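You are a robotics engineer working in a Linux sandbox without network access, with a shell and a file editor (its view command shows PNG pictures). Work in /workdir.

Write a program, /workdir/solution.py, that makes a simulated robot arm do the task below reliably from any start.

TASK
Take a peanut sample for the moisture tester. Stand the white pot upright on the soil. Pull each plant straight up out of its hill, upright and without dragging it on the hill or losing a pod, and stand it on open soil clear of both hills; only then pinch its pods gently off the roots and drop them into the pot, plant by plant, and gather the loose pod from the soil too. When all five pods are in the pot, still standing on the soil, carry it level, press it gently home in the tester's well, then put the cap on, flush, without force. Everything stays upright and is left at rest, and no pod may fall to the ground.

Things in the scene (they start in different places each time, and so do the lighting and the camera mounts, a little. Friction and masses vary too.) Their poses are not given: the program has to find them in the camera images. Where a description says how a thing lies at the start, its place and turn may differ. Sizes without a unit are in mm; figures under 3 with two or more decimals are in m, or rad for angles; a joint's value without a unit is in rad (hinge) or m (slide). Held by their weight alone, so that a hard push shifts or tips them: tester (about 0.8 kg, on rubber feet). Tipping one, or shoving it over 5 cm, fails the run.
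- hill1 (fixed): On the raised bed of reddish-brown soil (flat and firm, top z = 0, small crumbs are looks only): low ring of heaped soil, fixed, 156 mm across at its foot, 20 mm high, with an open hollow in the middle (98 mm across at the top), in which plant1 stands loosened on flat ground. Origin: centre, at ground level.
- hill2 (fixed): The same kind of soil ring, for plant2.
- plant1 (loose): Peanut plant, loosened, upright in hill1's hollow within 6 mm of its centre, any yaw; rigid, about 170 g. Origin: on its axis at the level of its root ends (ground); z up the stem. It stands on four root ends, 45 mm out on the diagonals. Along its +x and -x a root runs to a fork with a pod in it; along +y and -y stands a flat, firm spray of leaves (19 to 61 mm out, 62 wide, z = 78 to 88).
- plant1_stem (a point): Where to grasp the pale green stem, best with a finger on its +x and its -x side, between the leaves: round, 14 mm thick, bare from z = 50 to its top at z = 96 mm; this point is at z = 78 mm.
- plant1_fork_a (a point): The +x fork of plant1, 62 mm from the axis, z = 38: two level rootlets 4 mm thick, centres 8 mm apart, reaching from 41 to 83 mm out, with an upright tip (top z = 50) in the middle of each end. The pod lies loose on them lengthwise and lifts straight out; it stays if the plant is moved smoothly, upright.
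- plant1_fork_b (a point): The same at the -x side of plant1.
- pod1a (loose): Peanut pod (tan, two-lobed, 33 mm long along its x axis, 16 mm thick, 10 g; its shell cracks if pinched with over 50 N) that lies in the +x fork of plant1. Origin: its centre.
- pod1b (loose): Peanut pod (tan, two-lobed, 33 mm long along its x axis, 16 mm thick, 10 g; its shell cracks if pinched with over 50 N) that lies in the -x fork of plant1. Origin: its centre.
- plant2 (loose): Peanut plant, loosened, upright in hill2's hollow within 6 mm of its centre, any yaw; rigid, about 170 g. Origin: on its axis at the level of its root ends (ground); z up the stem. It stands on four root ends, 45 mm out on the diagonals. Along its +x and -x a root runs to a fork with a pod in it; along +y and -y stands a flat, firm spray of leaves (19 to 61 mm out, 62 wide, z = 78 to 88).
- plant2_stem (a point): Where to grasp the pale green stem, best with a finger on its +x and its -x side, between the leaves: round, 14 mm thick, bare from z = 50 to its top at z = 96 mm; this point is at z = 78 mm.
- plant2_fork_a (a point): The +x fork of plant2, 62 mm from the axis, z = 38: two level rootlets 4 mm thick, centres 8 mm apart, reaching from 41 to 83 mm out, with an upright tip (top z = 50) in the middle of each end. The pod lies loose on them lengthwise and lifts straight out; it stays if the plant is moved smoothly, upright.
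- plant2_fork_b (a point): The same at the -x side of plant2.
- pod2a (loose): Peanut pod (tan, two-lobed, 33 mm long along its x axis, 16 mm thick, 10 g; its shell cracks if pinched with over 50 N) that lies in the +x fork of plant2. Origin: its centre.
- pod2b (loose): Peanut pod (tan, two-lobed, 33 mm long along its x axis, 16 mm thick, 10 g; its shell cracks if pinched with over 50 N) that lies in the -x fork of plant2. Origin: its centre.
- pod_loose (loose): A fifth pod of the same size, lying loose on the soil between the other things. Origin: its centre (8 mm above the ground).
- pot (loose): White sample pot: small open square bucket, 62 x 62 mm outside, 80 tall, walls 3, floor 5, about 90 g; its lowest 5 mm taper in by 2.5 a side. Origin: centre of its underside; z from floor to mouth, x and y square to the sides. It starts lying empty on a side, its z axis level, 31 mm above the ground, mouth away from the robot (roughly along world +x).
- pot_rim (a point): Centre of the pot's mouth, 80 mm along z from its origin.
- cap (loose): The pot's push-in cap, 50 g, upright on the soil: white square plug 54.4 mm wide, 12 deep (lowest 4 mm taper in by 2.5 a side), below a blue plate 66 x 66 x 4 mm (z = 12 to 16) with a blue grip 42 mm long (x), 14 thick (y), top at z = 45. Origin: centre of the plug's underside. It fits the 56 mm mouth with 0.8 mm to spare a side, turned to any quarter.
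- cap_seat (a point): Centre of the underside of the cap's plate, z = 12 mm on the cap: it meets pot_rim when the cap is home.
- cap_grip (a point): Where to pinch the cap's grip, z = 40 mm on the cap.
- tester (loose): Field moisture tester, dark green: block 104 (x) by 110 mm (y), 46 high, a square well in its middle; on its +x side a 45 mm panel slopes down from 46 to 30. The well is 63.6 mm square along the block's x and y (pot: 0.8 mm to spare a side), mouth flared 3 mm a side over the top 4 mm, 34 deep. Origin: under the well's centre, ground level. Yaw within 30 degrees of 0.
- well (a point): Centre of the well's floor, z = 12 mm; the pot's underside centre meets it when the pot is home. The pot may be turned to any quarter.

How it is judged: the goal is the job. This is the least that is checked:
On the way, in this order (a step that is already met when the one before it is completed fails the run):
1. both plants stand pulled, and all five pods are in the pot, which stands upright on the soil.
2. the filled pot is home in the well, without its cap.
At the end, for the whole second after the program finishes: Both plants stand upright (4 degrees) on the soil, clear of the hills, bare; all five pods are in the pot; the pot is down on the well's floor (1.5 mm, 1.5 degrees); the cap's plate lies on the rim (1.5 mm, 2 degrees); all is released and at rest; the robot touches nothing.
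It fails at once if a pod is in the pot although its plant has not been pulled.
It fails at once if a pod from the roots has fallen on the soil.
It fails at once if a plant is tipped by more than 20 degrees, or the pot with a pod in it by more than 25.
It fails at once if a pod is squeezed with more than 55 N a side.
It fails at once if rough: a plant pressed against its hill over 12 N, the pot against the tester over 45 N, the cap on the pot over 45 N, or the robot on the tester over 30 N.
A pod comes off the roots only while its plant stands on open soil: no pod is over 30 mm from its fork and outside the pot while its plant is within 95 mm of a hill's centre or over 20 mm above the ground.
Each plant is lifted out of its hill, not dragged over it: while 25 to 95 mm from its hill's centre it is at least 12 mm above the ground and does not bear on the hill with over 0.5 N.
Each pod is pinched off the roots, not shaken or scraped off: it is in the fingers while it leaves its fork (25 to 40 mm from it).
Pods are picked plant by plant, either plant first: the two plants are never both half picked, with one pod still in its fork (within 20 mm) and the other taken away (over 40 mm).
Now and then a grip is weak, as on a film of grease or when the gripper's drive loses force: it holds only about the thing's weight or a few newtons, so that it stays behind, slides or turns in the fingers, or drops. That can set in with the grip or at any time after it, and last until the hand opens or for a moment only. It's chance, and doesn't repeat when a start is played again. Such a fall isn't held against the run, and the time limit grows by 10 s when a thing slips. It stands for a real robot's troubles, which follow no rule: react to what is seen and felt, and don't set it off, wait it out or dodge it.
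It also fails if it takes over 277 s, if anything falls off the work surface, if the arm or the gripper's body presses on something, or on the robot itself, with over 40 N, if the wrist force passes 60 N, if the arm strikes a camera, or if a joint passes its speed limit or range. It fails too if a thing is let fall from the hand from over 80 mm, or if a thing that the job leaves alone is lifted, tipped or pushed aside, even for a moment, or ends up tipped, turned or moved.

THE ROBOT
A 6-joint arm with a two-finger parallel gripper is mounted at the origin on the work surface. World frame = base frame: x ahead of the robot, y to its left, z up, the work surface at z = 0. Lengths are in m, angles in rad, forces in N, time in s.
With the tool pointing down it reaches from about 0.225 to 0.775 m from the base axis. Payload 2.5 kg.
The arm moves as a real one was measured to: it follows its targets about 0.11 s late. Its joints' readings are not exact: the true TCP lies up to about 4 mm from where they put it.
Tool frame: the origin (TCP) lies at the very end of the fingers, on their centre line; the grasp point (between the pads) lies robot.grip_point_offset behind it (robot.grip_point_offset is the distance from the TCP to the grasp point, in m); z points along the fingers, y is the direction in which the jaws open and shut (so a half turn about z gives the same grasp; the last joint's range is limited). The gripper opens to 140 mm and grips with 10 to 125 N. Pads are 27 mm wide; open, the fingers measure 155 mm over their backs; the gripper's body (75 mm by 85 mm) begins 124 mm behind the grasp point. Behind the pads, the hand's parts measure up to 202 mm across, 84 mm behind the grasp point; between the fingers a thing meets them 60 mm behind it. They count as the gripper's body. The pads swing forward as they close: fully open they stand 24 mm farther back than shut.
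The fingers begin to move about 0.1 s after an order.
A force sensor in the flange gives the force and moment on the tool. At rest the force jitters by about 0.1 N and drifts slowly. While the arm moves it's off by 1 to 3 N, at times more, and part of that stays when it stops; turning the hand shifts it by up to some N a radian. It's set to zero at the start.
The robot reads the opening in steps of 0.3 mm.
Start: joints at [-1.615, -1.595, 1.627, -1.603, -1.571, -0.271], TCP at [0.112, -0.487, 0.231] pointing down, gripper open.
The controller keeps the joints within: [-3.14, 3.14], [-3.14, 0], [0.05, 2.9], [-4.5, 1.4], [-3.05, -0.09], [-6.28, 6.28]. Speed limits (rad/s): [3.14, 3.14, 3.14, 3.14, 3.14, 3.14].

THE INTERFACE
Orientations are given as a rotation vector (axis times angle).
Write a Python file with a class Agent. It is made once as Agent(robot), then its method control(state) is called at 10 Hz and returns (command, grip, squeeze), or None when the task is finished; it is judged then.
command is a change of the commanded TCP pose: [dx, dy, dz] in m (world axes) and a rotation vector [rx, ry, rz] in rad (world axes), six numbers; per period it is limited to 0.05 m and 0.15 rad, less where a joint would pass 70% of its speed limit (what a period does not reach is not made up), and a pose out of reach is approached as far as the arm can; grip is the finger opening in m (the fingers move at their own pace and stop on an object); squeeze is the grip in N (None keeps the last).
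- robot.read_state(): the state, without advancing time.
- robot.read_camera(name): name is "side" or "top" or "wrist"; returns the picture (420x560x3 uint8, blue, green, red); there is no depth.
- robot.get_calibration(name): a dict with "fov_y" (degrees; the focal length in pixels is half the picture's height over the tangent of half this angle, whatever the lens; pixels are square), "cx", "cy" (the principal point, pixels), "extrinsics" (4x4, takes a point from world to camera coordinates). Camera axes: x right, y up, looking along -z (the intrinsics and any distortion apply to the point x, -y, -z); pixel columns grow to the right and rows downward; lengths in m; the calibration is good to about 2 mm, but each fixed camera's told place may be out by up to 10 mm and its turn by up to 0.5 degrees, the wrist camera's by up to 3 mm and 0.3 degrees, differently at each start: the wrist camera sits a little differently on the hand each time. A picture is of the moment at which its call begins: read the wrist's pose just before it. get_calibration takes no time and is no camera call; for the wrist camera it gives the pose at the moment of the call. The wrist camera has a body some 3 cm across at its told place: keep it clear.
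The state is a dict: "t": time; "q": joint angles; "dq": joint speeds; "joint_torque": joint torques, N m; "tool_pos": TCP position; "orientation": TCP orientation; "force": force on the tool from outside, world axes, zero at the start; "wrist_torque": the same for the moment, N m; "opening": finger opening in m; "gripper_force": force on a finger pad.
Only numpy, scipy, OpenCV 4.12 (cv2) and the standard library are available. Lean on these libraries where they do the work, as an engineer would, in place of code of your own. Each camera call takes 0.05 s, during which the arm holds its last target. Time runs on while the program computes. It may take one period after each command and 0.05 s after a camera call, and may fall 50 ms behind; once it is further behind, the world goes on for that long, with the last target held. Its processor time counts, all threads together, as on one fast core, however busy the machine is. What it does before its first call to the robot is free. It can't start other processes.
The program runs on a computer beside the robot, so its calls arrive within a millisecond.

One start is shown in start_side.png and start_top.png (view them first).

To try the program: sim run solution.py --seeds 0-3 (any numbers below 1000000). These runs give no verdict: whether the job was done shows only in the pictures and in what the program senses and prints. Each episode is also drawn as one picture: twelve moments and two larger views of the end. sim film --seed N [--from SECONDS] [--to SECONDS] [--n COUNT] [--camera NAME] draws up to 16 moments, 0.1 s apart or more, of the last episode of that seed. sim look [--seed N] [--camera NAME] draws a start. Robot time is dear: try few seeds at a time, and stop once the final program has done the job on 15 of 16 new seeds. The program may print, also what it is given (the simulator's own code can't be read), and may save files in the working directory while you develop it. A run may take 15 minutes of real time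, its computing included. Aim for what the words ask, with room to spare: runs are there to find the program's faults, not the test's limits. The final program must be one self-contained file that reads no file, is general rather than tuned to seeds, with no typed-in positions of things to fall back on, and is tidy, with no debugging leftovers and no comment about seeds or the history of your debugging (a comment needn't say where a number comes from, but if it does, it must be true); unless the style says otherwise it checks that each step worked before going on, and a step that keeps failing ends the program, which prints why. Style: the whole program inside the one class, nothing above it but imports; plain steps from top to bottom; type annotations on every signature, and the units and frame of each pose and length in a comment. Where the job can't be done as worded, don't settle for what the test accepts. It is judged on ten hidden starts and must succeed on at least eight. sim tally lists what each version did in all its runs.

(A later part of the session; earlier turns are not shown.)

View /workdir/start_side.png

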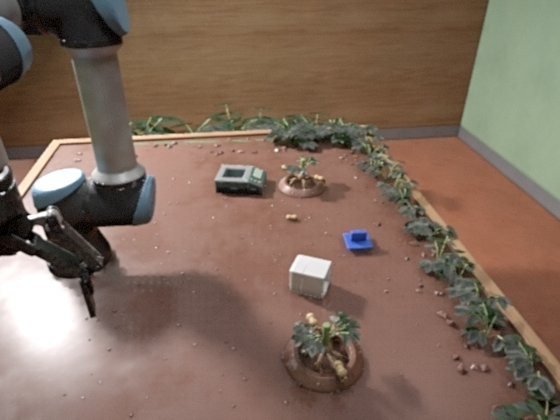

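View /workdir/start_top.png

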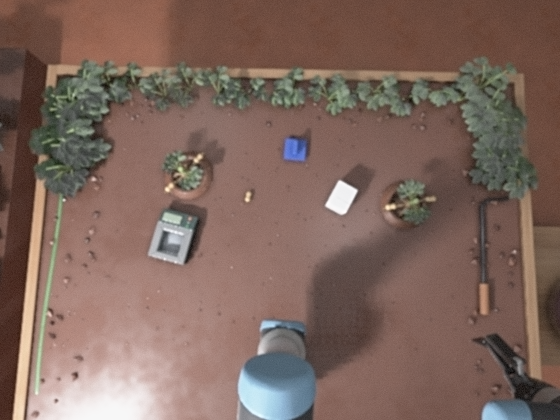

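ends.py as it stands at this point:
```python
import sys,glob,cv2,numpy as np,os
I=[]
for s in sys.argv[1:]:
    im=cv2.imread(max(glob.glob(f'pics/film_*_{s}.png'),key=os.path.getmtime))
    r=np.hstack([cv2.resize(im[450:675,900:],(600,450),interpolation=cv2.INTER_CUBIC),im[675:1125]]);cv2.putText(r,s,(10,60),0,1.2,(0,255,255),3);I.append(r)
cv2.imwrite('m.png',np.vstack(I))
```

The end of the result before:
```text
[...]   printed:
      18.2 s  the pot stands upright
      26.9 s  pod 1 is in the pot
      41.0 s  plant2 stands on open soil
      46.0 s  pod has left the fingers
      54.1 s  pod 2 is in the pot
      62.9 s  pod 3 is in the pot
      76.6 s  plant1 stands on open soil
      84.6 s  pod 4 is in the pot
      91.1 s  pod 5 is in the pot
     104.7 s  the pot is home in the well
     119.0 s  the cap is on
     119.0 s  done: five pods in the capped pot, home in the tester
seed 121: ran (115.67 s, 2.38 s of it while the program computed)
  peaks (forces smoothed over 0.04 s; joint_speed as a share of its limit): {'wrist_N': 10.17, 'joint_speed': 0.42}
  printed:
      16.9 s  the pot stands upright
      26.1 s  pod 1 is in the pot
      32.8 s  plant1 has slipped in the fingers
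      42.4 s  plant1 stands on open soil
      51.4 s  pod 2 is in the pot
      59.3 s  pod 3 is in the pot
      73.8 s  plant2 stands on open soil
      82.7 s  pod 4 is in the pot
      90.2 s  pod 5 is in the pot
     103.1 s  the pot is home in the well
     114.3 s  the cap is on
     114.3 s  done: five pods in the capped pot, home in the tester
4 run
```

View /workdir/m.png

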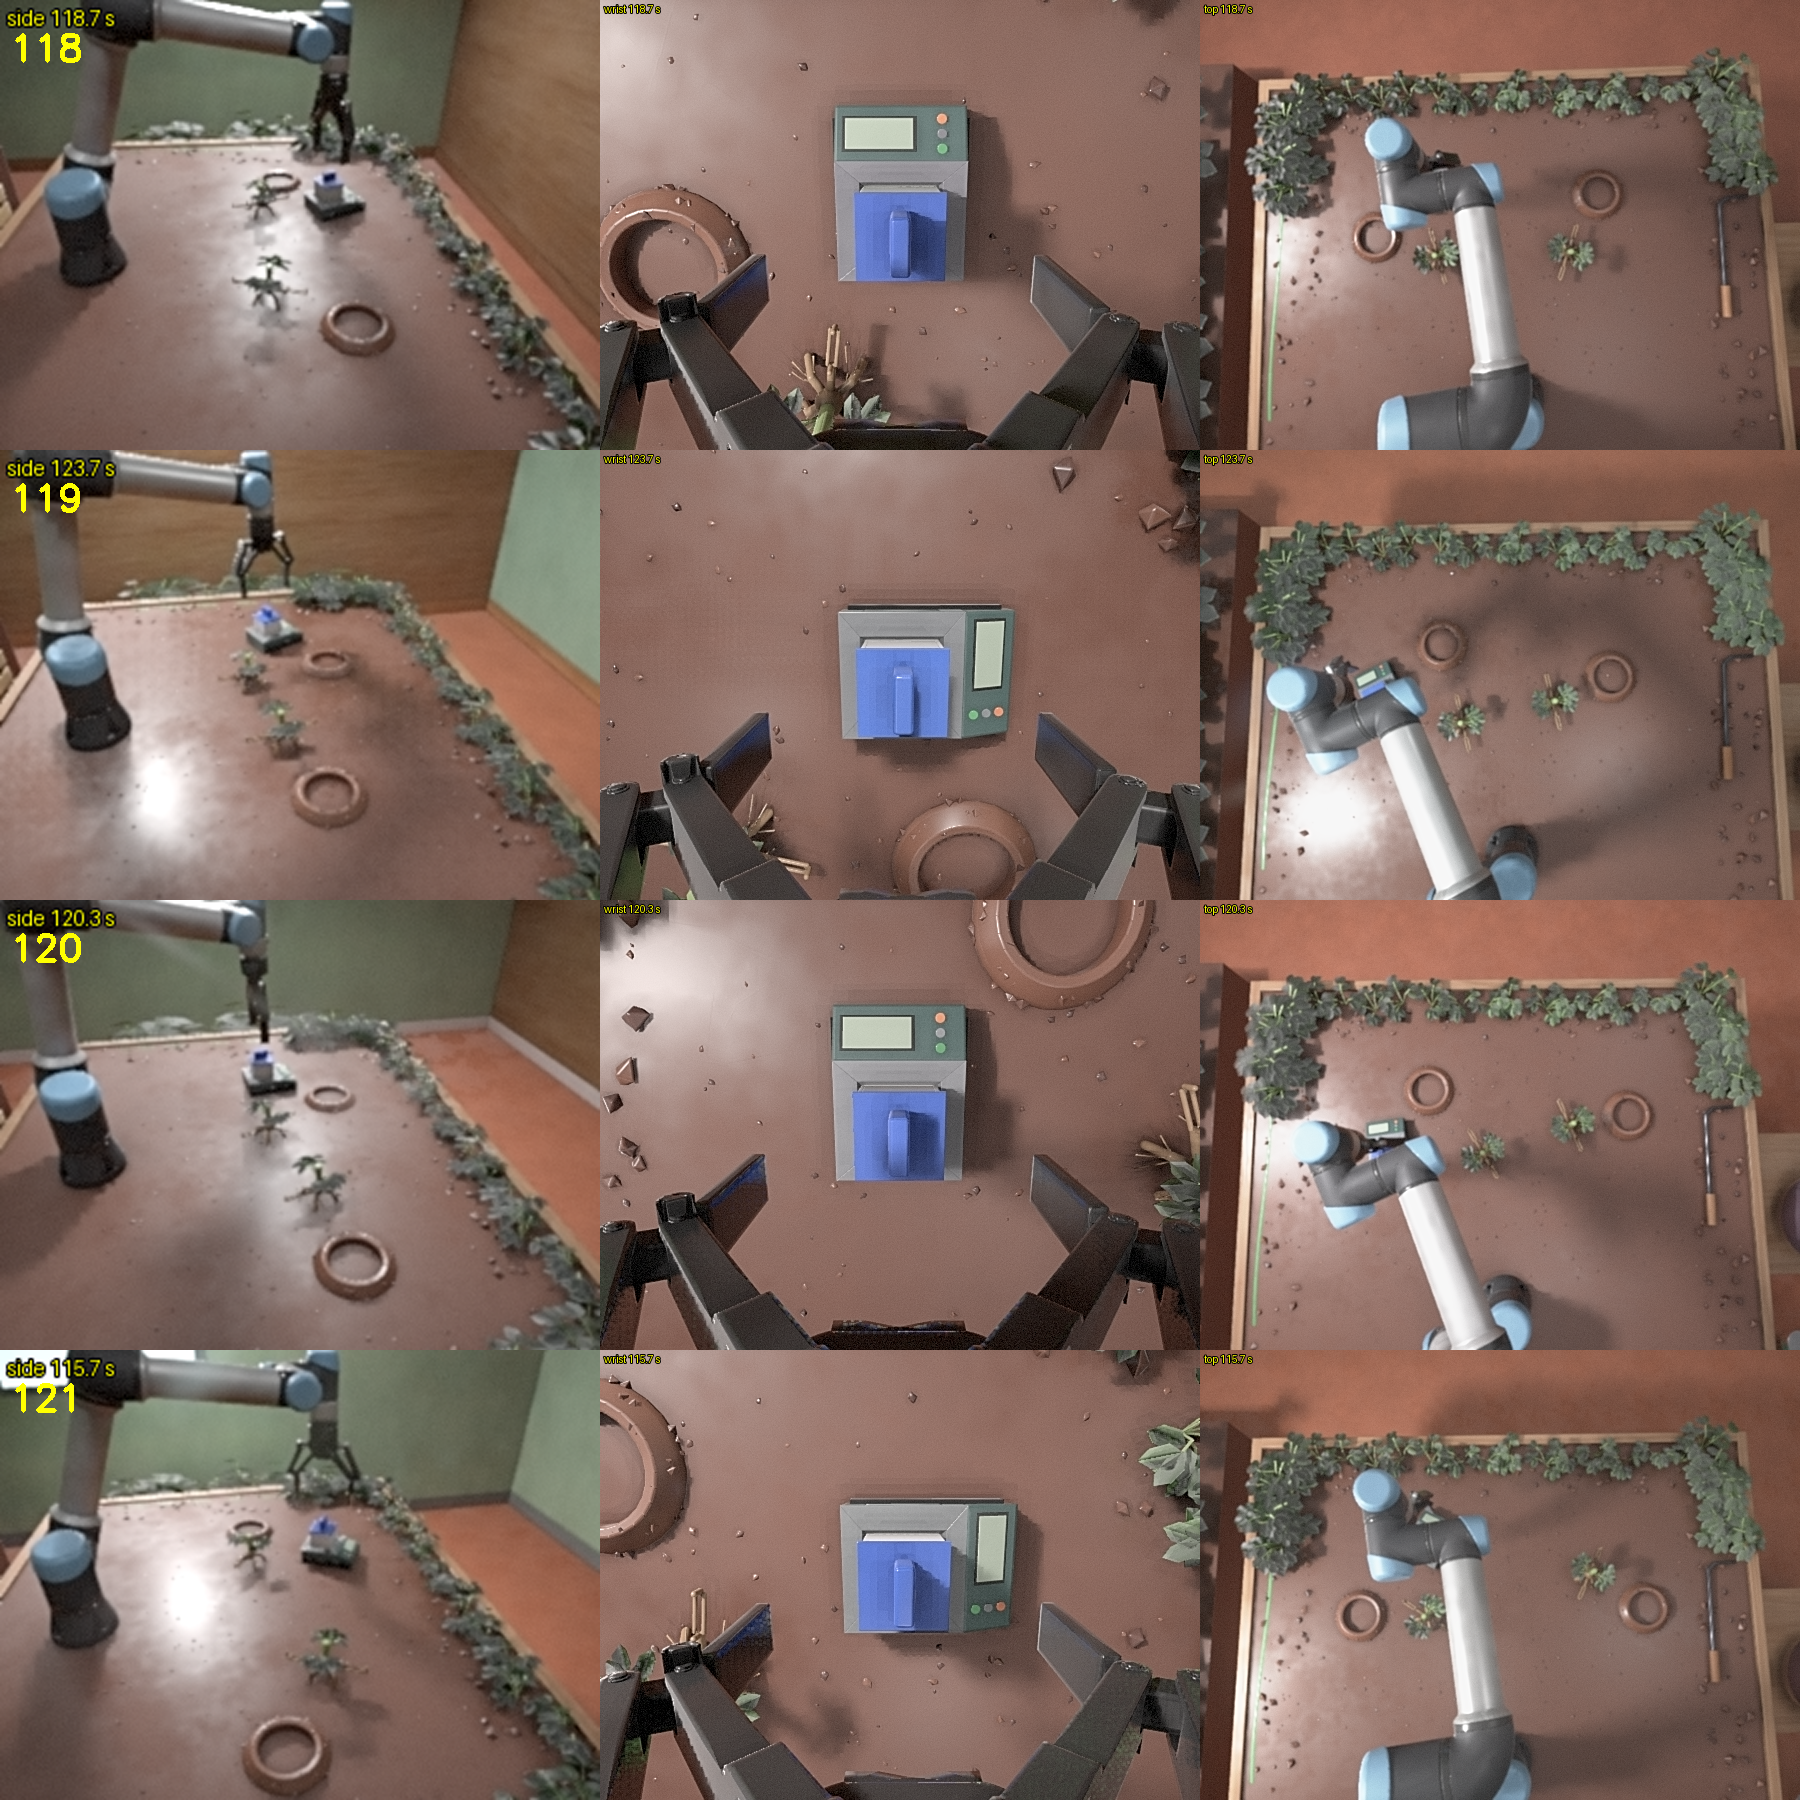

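```bash
cd /workdir && sim run solution.py --seeds 122-125 2>&1 | tee f122.txt | grep -v "drawn"; python3 ends.py 122 123 124 125
```

View /workdir/m.png

```text
seed 122: ran (113.14 s, 3.14 s of it while the program computed)
  peaks (forces smoothed over 0.04 s; joint_speed as a share of its limit): {'wrist_N': 9.85, 'joint_speed': 0.41}
  printed:
      16.2 s  the pot stands upright
      24.7 s  pod 1 is in the pot
      40.6 s  plant1 stands on open soil
      49.6 s  pod 2 is in the pot
      57.3 s  pod 3 is in the pot
      70.3 s  plant2 stands on open soil
      78.8 s  pod 4 is in the pot
      85.2 s  pod 5 is in the pot
      99.3 s  the pot is home in the well
     111.7 s  the cap is on
     111.7 s  done: five pods in the capped pot, home in the tester
seed 123: ran (124.55 s, 3.4 s of it while the program computed)
  peaks (forces smoothed over 0.04 s; joint_speed as a share of its limit): {'wrist_N': 9.94, 'joint_speed': 0.43}
  printed:
      17.1 s  the pot stands upright
      25.5 s  pod 1 is in the pot
      41.2 s  plant1 stands on open soil
      50.6 s  pod 2 is in the pot
      59.3 s  pod 3 is in the pot
      63.7 s  the grip on plant2 has gone weak
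      80.1 s  plant2 stands on open soil
      88.3 s  pod 4 is in the pot
      94.9 s  pod 5 is in the pot
     109.4 s  the pot is home in the well
     123.2 s  the cap is on
     123.2 s  done: five pods in the capped pot, home in the tester
seed 124: ran (120.77 s, 3.57 s of it while the program computed)
  peaks (forces smoothed over 0.04 s; joint_speed as a share of its limit): {'wrist_N': 10.38, 'joint_speed': 0.42}
  printed:
      18.2 s  the pot stands upright
      27.2 s  pod 1 is in the pot
      42.1 s  plant1 stands on open soil
      52.1 s  pod 2 is in the pot
      61.3 s  pod 3 is in the pot
      75.7 s  plant2 stands on open soil
      84.0 s  pod 4 is in the pot
      90.5 s  pod 5 is in the pot
     105.5 s  the pot is home in the well
     119.3 s  the cap is on
     119.3 s  done: five pods in the capped pot, home in the tester
seed 125: ran (124.15 s, 3.8 s of it while the program computed)
  peaks (forces smoothed over 0.04 s; joint_speed as a share of its limit): {'wrist_N': 13.76, 'joint_speed': 0.42}
  printed:
      17.8 s  the pot stands upright
      25.9 s  pod 1 is in the pot
      43.4 s  plant2 stands on open soil
      53.9 s  pod 2 is in the pot
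      63.5 s  pod 3 is in the pot
      76.8 s  plant1 stands on open soil
      85.6 s  pod 4 is in the pot
      93.9 s  pod 5 is in the pot
     107.8 s  the pot is home in the well
     122.7 s  the cap is on
     122.7 s  done: five pods in the capped pot, home in the tester
4 run
```

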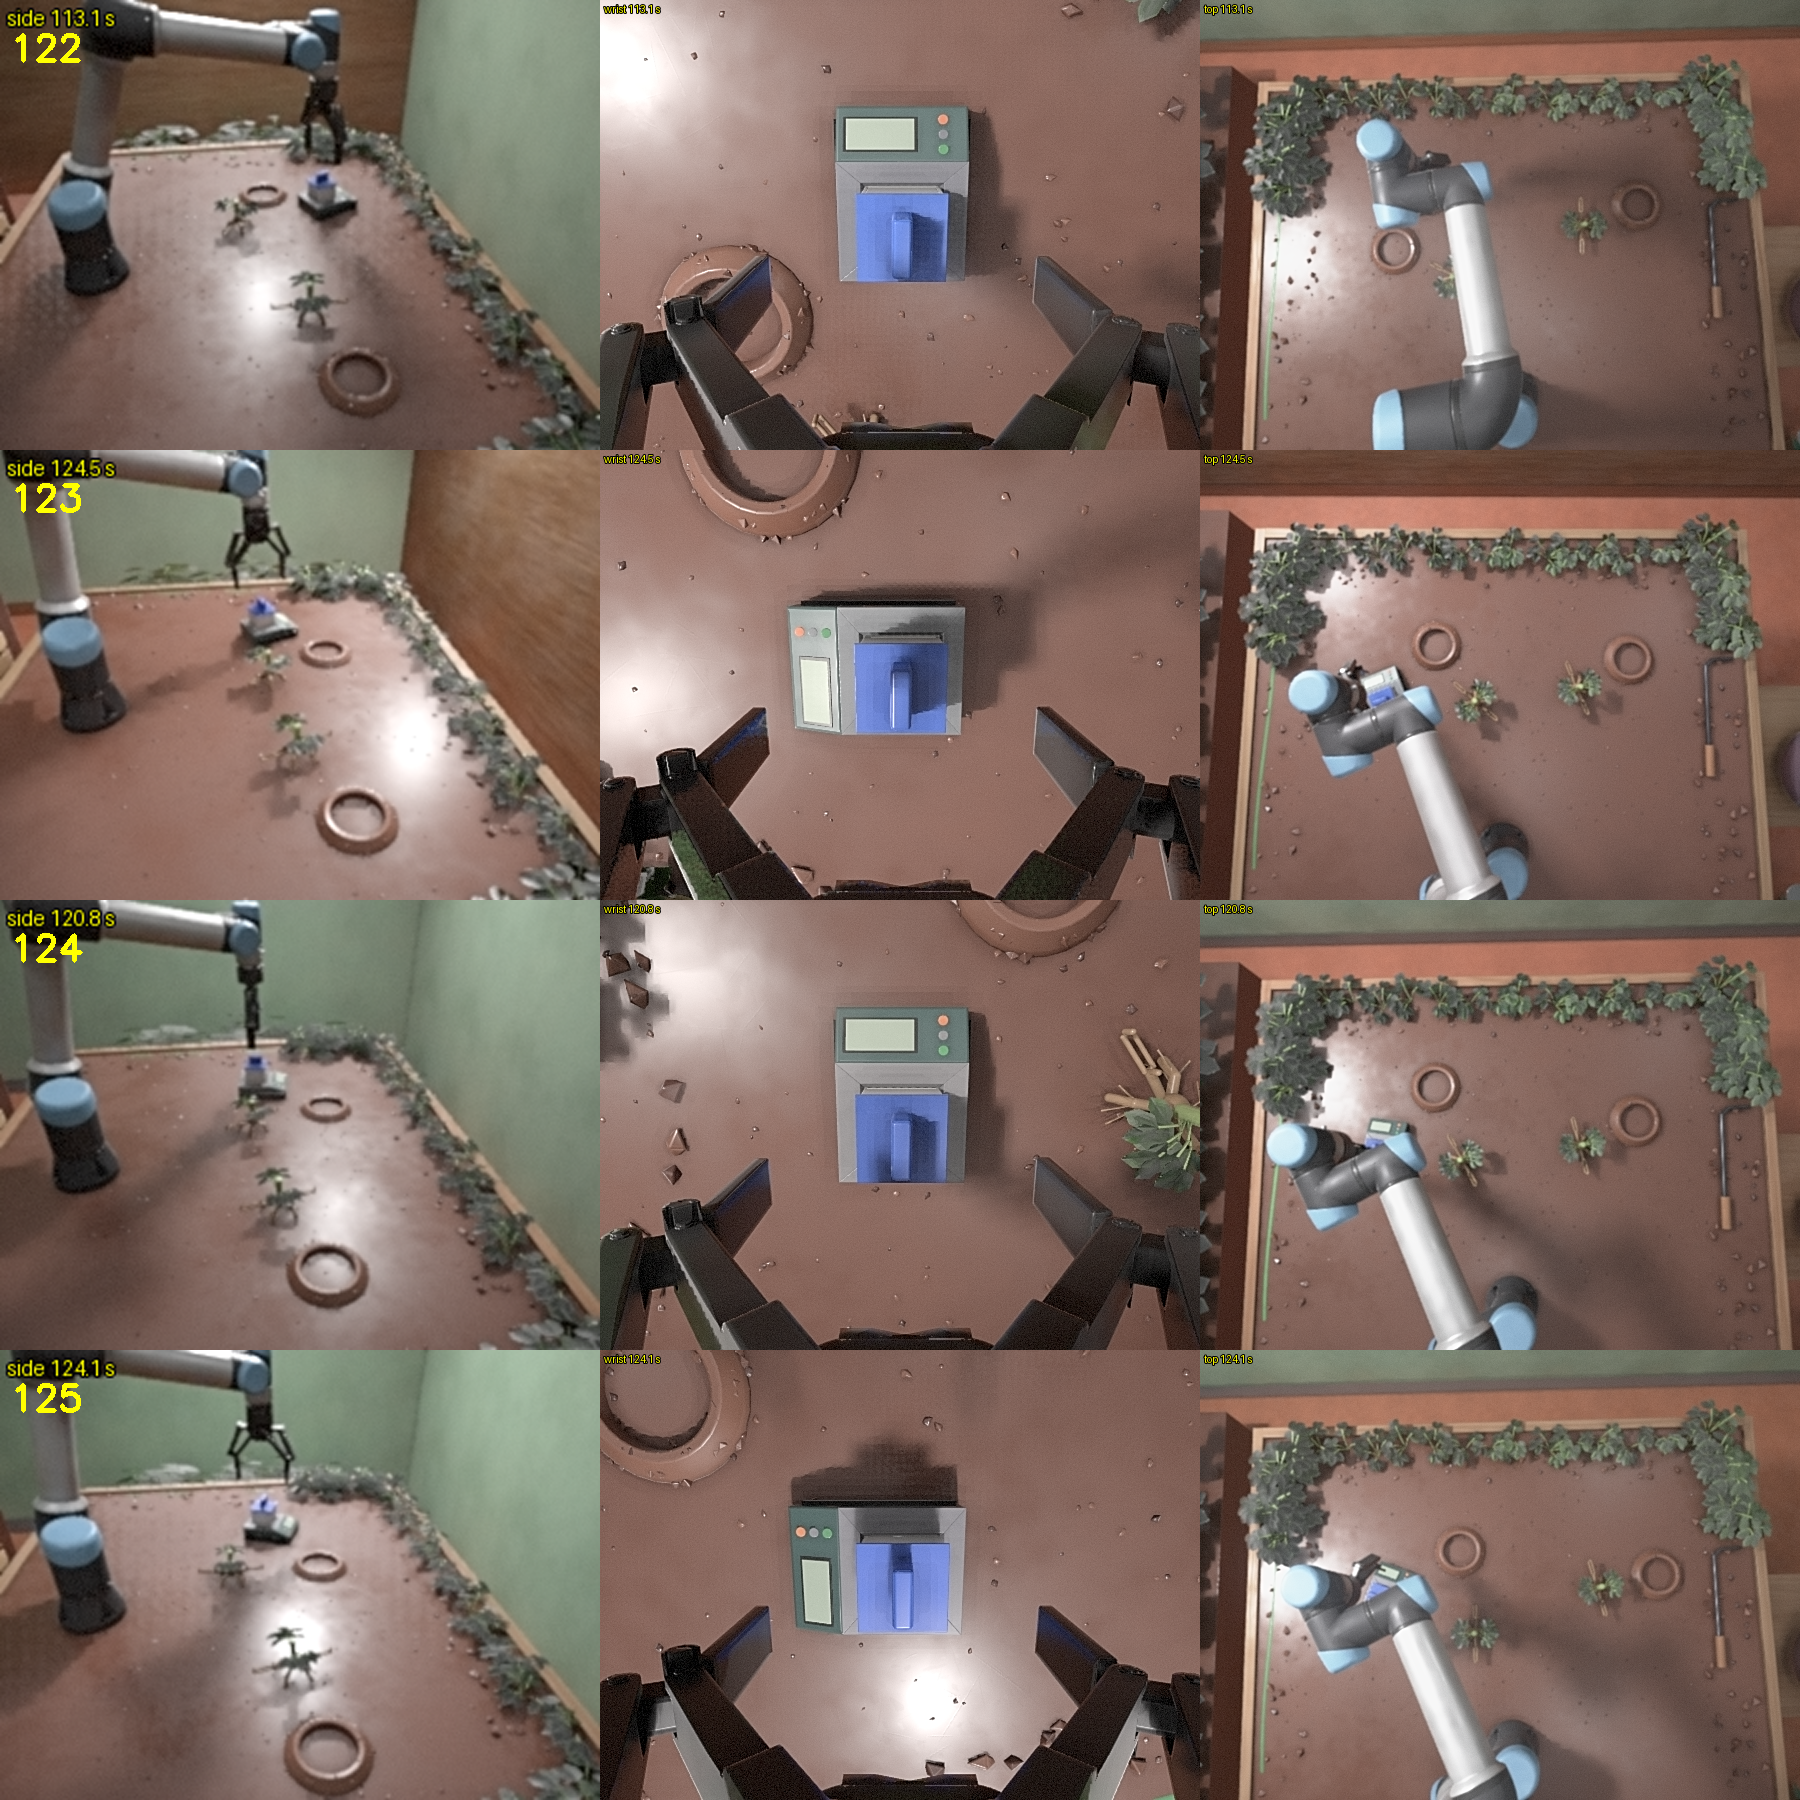

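```bash
cd /workdir && sim run solution.py --seeds 126-129 2>&1 | tee f126.txt | grep -v "drawn"; python3 ends.py 126 127 128 129
```

View /workdir/m.png

```text
seed 126: ran (120.01 s, 3.71 s of it while the program computed)
  peaks (forces smoothed over 0.04 s; joint_speed as a share of its limit): {'wrist_N': 10.86, 'joint_speed': 0.42}
  printed:
      17.1 s  the pot stands upright
      26.4 s  pod 1 is in the pot
      41.8 s  plant2 stands on open soil
      52.0 s  pod 2 is in the pot
      61.3 s  pod 3 is in the pot
      75.3 s  plant1 stands on open soil
      83.7 s  pod 4 is in the pot
      90.2 s  pod 5 is in the pot
     104.2 s  the pot is home in the well
     118.7 s  the cap is on
     118.7 s  done: five pods in the capped pot, home in the tester
seed 127: ran (120.17 s, 3.47 s of it while the program computed)
  peaks (forces smoothed over 0.04 s; joint_speed as a share of its limit): {'wrist_N': 11.63, 'joint_speed': 0.48}
  printed:
      15.5 s  the pot stands upright
      24.8 s  pod 1 is in the pot
      40.6 s  plant1 stands on open soil
      50.0 s  pod 2 is in the pot
      58.4 s  pod 3 is in the pot
      76.0 s  plant2 stands on open soil
      84.2 s  pod 4 is in the pot
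      90.8 s  pod 5 is in the pot
     105.8 s  the pot is home in the well
     118.8 s  the cap is on
     118.8 s  done: five pods in the capped pot, home in the tester
seed 128: ran (118.44 s, 3.84 s of it while the program computed)
  peaks (forces smoothed over 0.04 s; joint_speed as a share of its limit): {'wrist_N': 9.34, 'joint_speed': 0.53}
  printed:
      16.0 s  the pot stands upright
      24.9 s  pod 1 is in the pot
      39.2 s  plant1 stands on open soil
      48.5 s  pod 2 is in the pot
      56.2 s  pod 3 is in the pot
      70.7 s  plant2 stands on open soil
      79.8 s  pod 4 is in the pot
      84.3 s  pod has left the fingers
      91.7 s  pod 5 is in the pot
     105.4 s  the pot is home in the well
     117.0 s  the cap is on
     117.0 s  done: five pods in the capped pot, home in the tester
seed 129: ran (127.5 s, 3.4 s of it while the program computed)
  peaks (forces smoothed over 0.04 s; joint_speed as a share of its limit): {'wrist_N': 12.82, 'joint_speed': 0.43}
  printed:
      18.5 s  the pot stands upright
      28.1 s  pod 1 is in the pot
      44.9 s  plant1 stands on open soil
      54.2 s  pod 2 is in the pot
      62.5 s  pod 3 is in the pot
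      69.0 s  plant2 has slipped in the fingers
      78.2 s  plant2 stands on open soil
      86.7 s  pod 4 is in the pot
      95.0 s  pod 5 is in the pot
     111.5 s  the pot is home in the well
     126.2 s  the cap is on
     126.2 s  done: five pods in the capped pot, home in the tester
4 run
```

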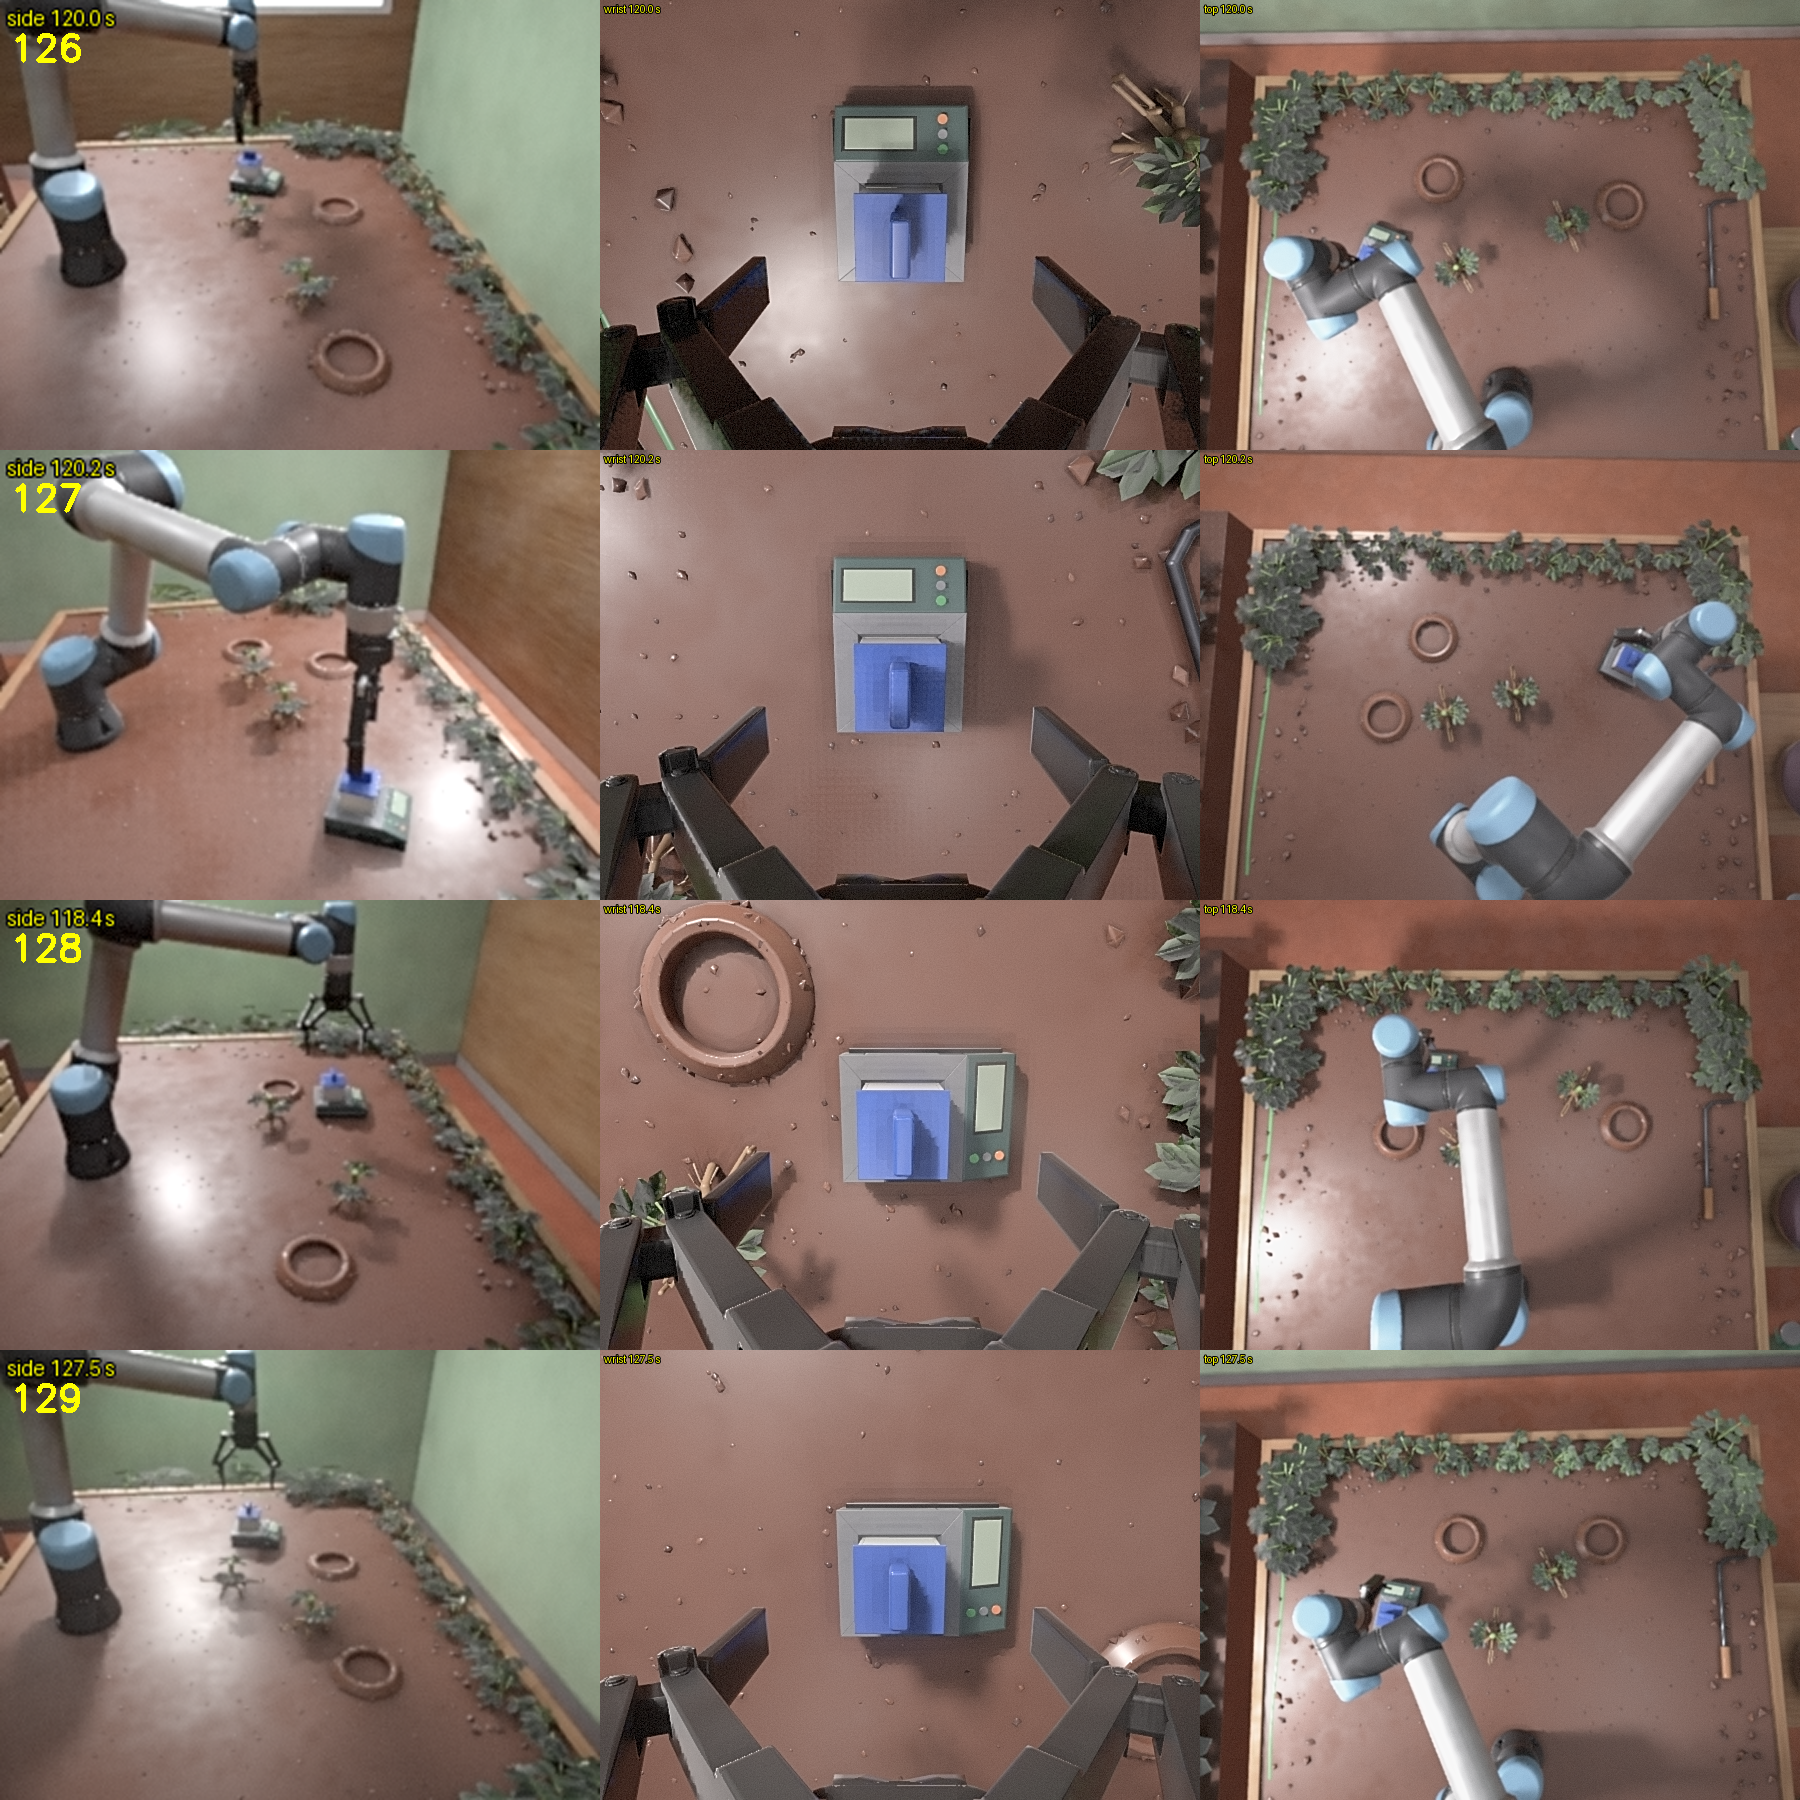

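```bash
cd /workdir && sim run solution.py --seeds 130-133 2>&1 | tee f130.txt | grep -v "drawn"; python3 ends.py 130 131 132 133; sim tally | tail -7; md5sum solution.py
```

View /workdir/m.png

```text
seed 130: ran (117.87 s, 3.37 s of it while the program computed)
  peaks (forces smoothed over 0.04 s; joint_speed as a share of its limit): {'wrist_N': 12.58, 'joint_speed': 0.43}
  printed:
      16.2 s  the pot stands upright
      25.0 s  pod 1 is in the pot
      39.9 s  plant1 stands on open soil
      49.5 s  pod 2 is in the pot
      58.2 s  pod 3 is in the pot
      72.2 s  plant2 stands on open soil
      80.3 s  pod 4 is in the pot
      86.8 s  pod 5 is in the pot
     101.4 s  the pot is home in the well
     116.5 s  the cap is on
     116.5 s  done: five pods in the capped pot, home in the tester
seed 131: ran (127.39 s, 3.89 s of it while the program computed)
  peaks (forces smoothed over 0.04 s; joint_speed as a share of its limit): {'wrist_N': 8.77, 'joint_speed': 0.43}
  printed:
      15.3 s  the pot stands upright
      23.6 s  pod 1 is in the pot
      39.9 s  plant2 stands on open soil
      50.2 s  pod 2 is in the pot
      59.6 s  pod 3 is in the pot
      65.4 s  the grip on plant1 has gone weak
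      84.6 s  plant1 stands on open soil
      93.8 s  pod 4 is in the pot
     101.4 s  pod 5 is in the pot
     114.3 s  the pot is home in the well
     126.0 s  the cap is on
     126.0 s  done: five pods in the capped pot, home in the tester
seed 132: ran (127.63 s, 4.03 s of it while the program computed)
  peaks (forces smoothed over 0.04 s; joint_speed as a share of its limit): {'wrist_N': 9.76, 'joint_speed': 0.4}
  printed:
      15.4 s  the pot stands upright
      23.4 s  pod 1 is in the pot
      28.4 s  the grip on plant1 has gone weak
      46.5 s  plant1 stands on open soil
      56.1 s  pod 2 is in the pot
      64.6 s  pod 3 is in the pot
      81.9 s  plant2 stands on open soil
      90.3 s  pod 4 is in the pot
      96.9 s  pod 5 is in the pot
     101.2 s  the grip on pot has gone weak; putting it down to start again
     113.2 s  the pot is home in the well
     126.3 s  the cap is on
     126.3 s  done: five pods in the capped pot, home in the tester
seed 133: ran (122.14 s, 3.34 s of it while the program computed)
  peaks (forces smoothed over 0.04 s; joint_speed as a share of its limit): {'wrist_N': 8.75, 'joint_speed': 0.56}
  printed:
      15.7 s  the pot stands upright
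      24.0 s  pod 1 is in the pot
      38.4 s  plant2 stands on open soil
      48.5 s  pod 2 is in the pot
      58.1 s  pod 3 is in the pot
      75.5 s  plant1 stands on open soil
      84.3 s  pod 4 is in the pot
      92.0 s  pod 5 is in the pot
     106.4 s  the pot is home in the well
     120.8 s  the cap is on
     120.8 s  done: five pods in the capped pot, home in the tester
4 run
version 11, dev.py: 4 runs, on seeds 10-13; peak wrist force 63 N, highest fall 54 mm
version 12, dev.py: 4 runs, on seeds 0,11,14-15; peak wrist force 60 N, highest fall 74 mm
version 13, solution.py: 8 runs, on seeds 100-107; peak wrist force 60 N, highest fall 34 mm
version 14, dev.py: 2 runs, on seeds 104-105; peak wrist force 45 N, highest fall 11 mm
version 15, solution.py: 8 runs, on seeds 104-105,108-113; peak wrist force 13 N, highest fall 48 mm
version 16, solution.py: 4 runs, on seeds 114-117; peak wrist force 22 N, highest fall 34 mm
version 17, solution.py as it stands: 16 runs, on seeds 118-133; peak wrist force 14 N, highest fall 33 mm
ad8a6c73bc7d93bbc488dd5971ac4dcc  solution.py
```

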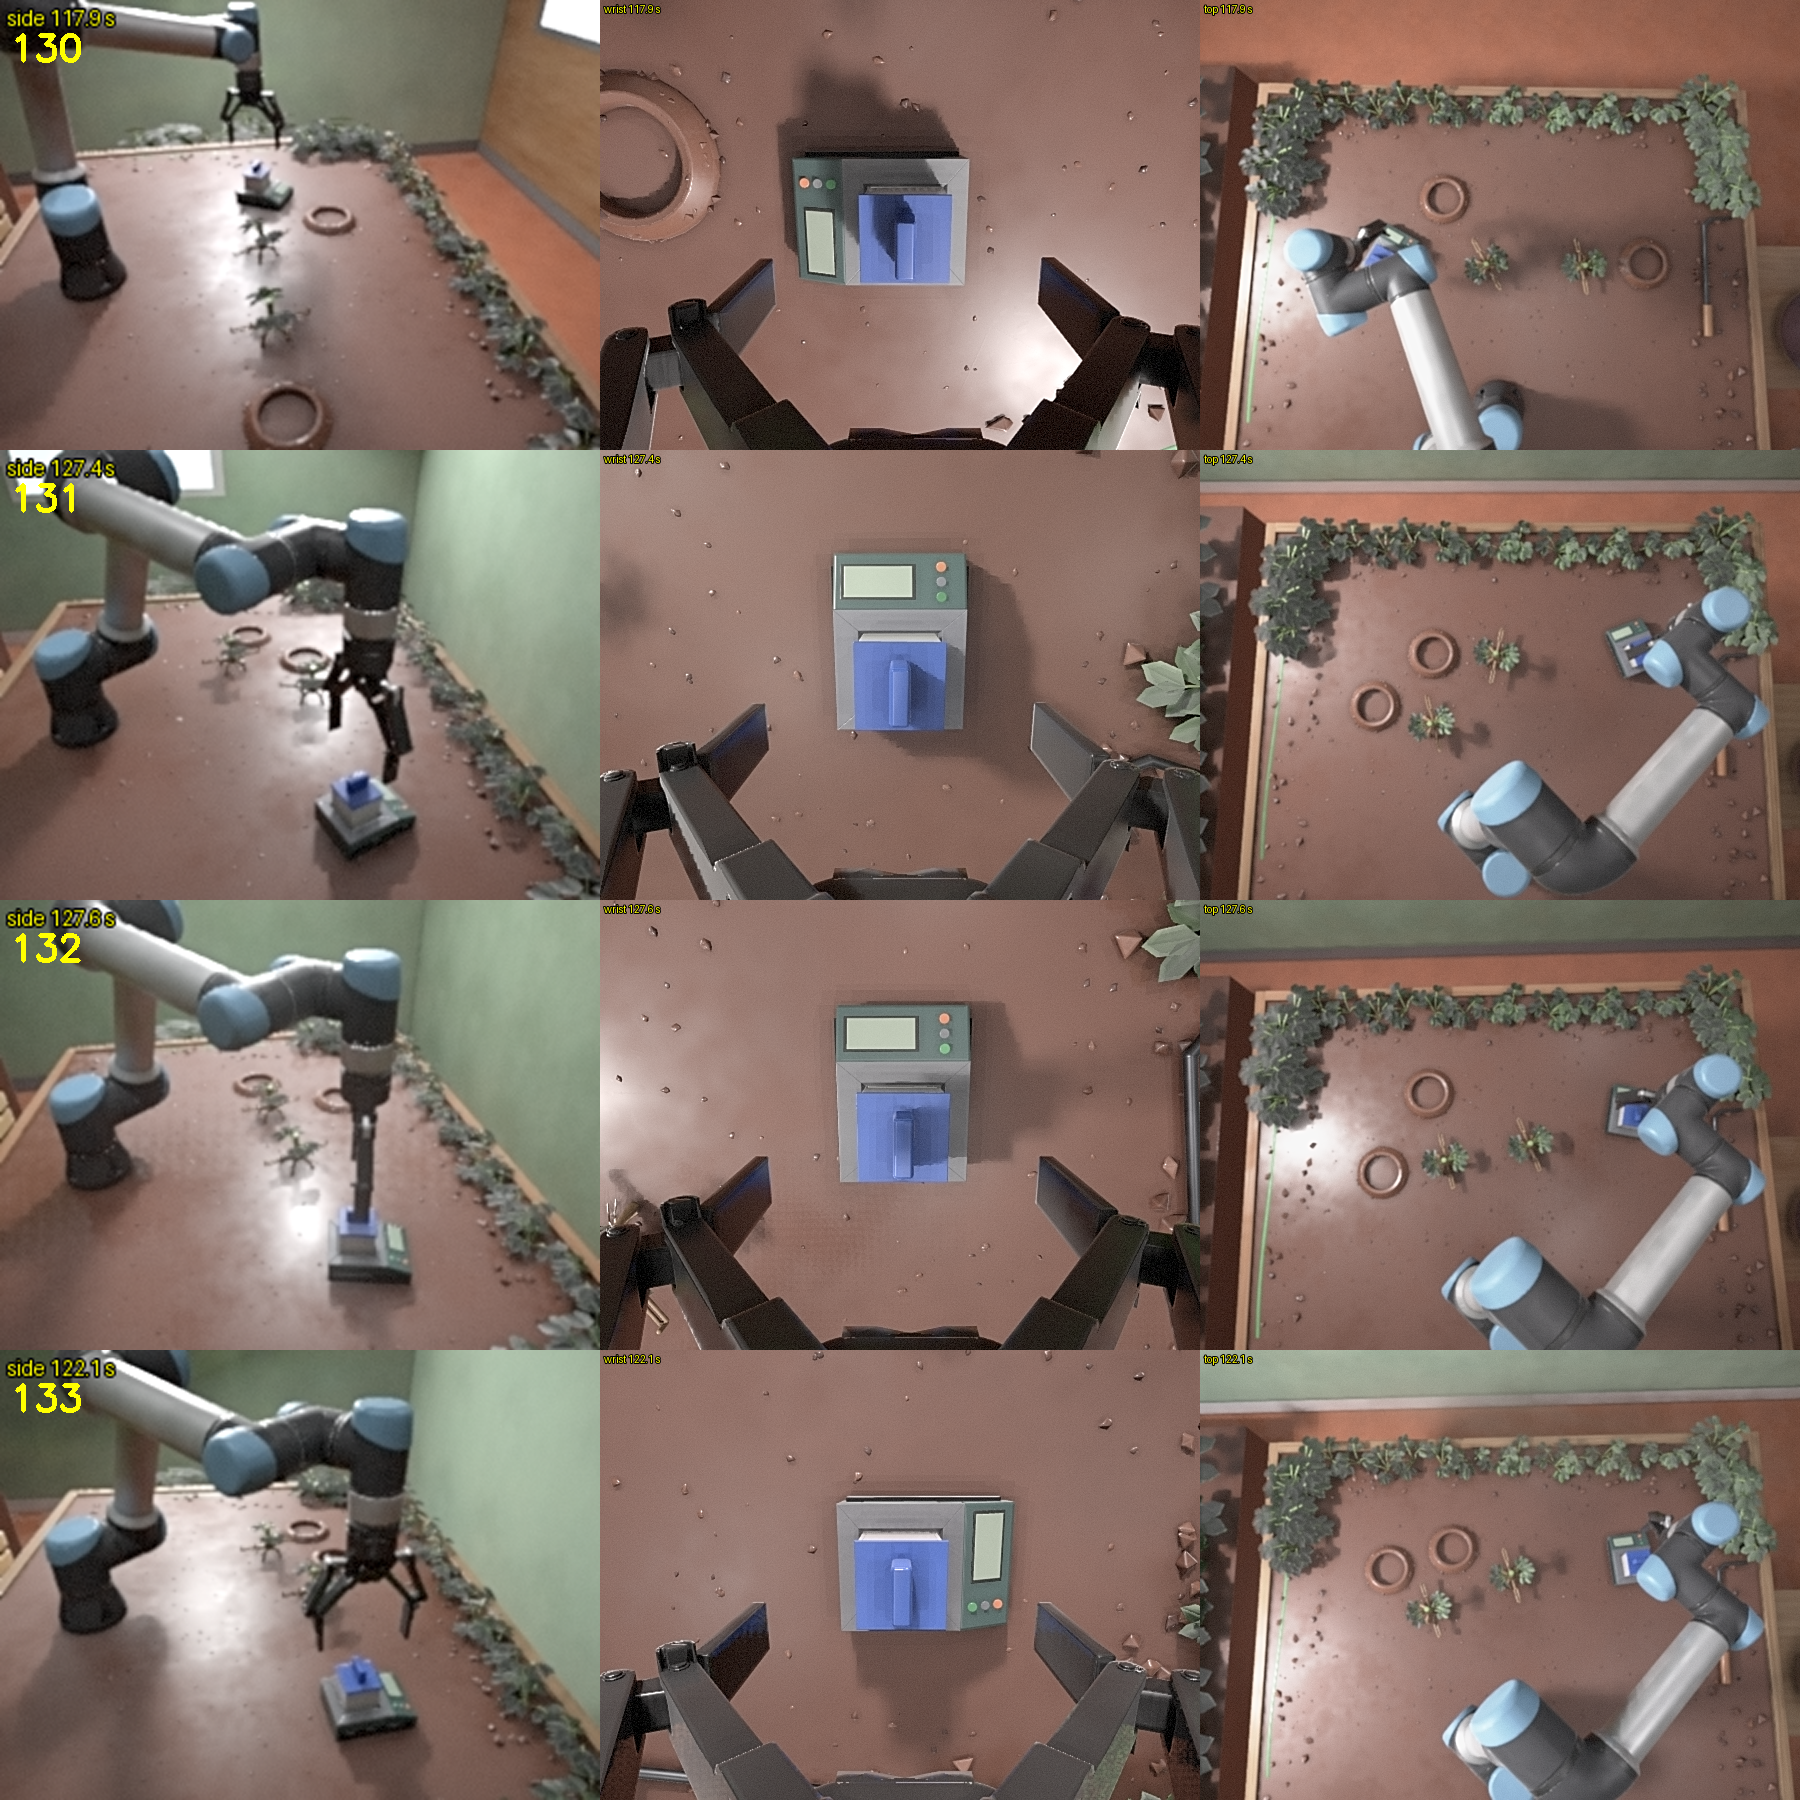

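```bash
cd /workdir && a=$(sim film --seed 121 --from 31.5 --to 37 --n 8 --camera wrist | awk '{print $2}'); b=$(sim film --seed 129 --from 67.5 --to 73 --n 8 --camera wrist| awk '{print $2}'); python3 -c "
import cv2,numpy as np;cv2.imwrite('m0.png',np.vstack([cv2.imread('$a'),cv2.imread('$b')]))"; grep -n "seed\|debug\|open(" solution.py; wc -l solution.py
```

View /workdir/m0.png

```text
1296 solution.py
```

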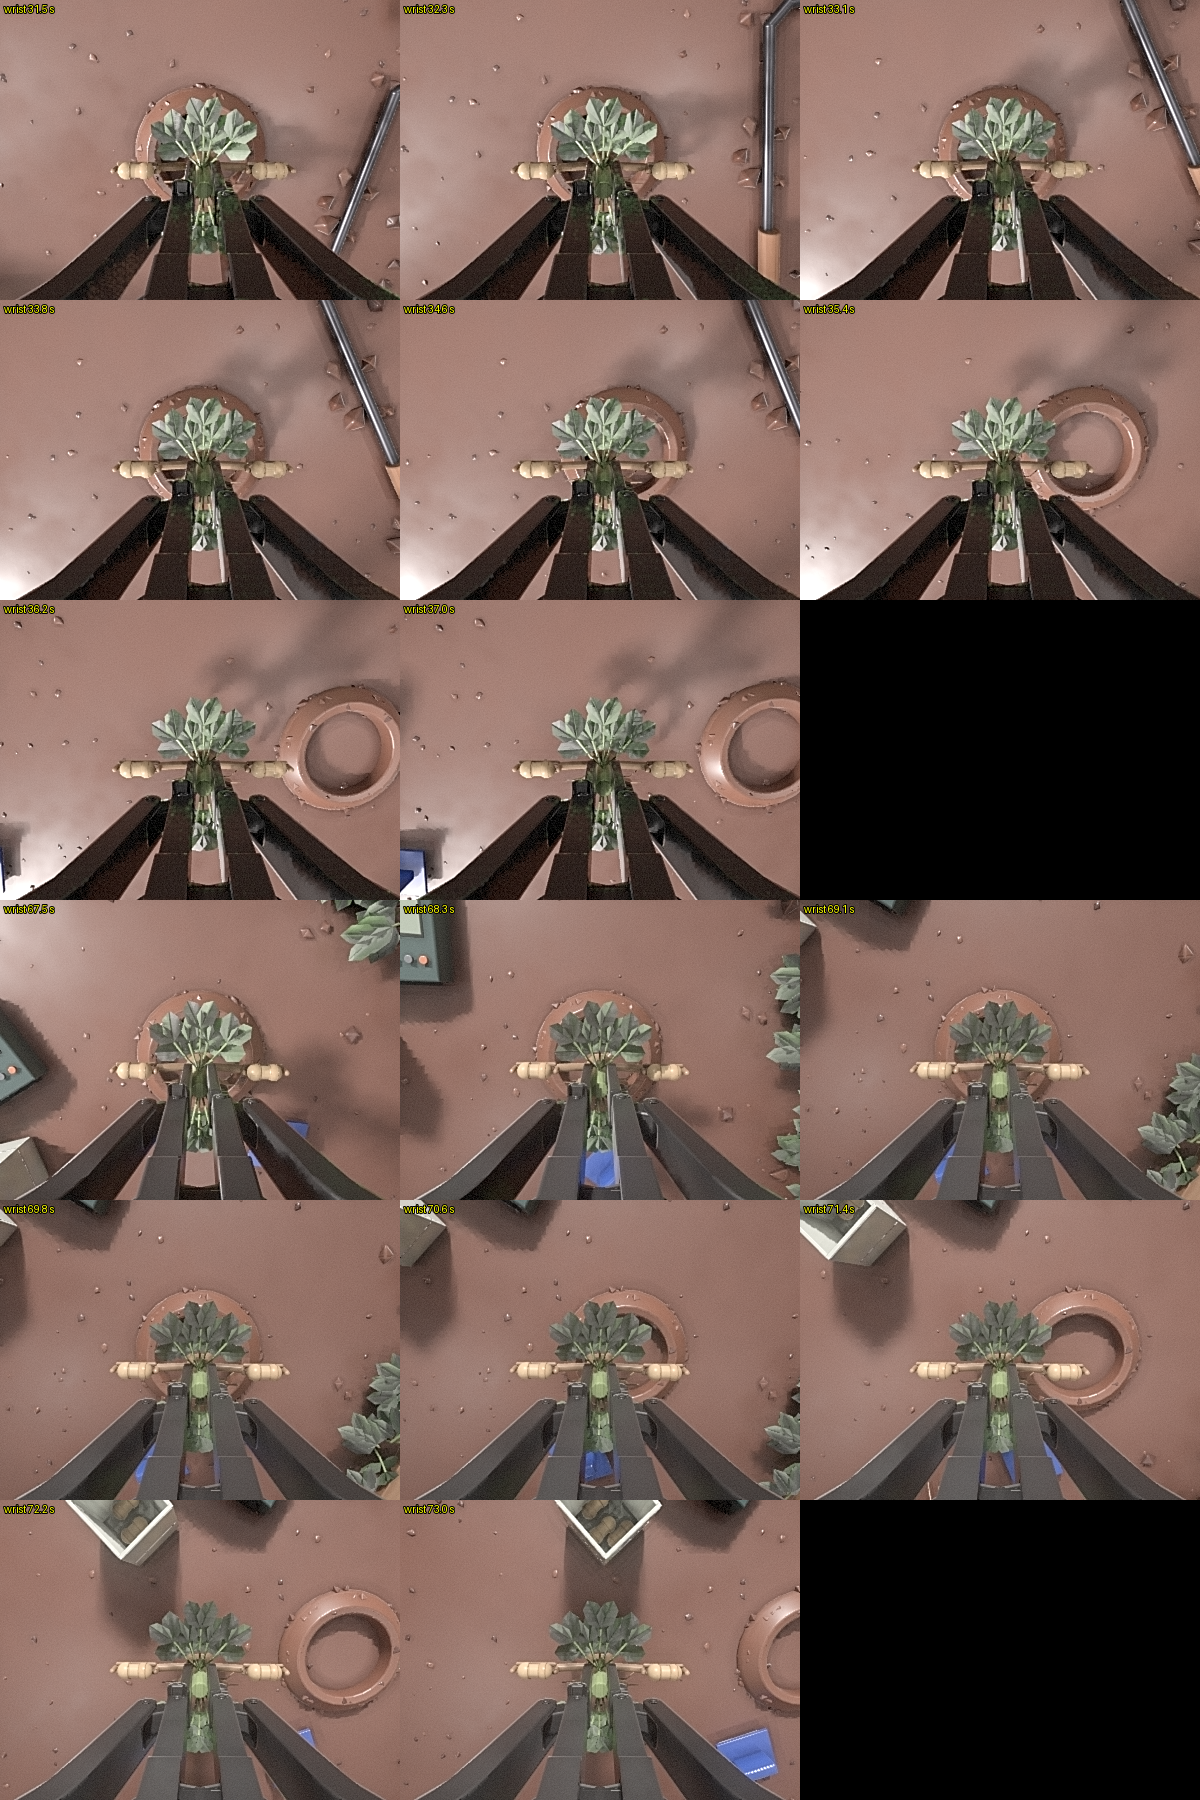

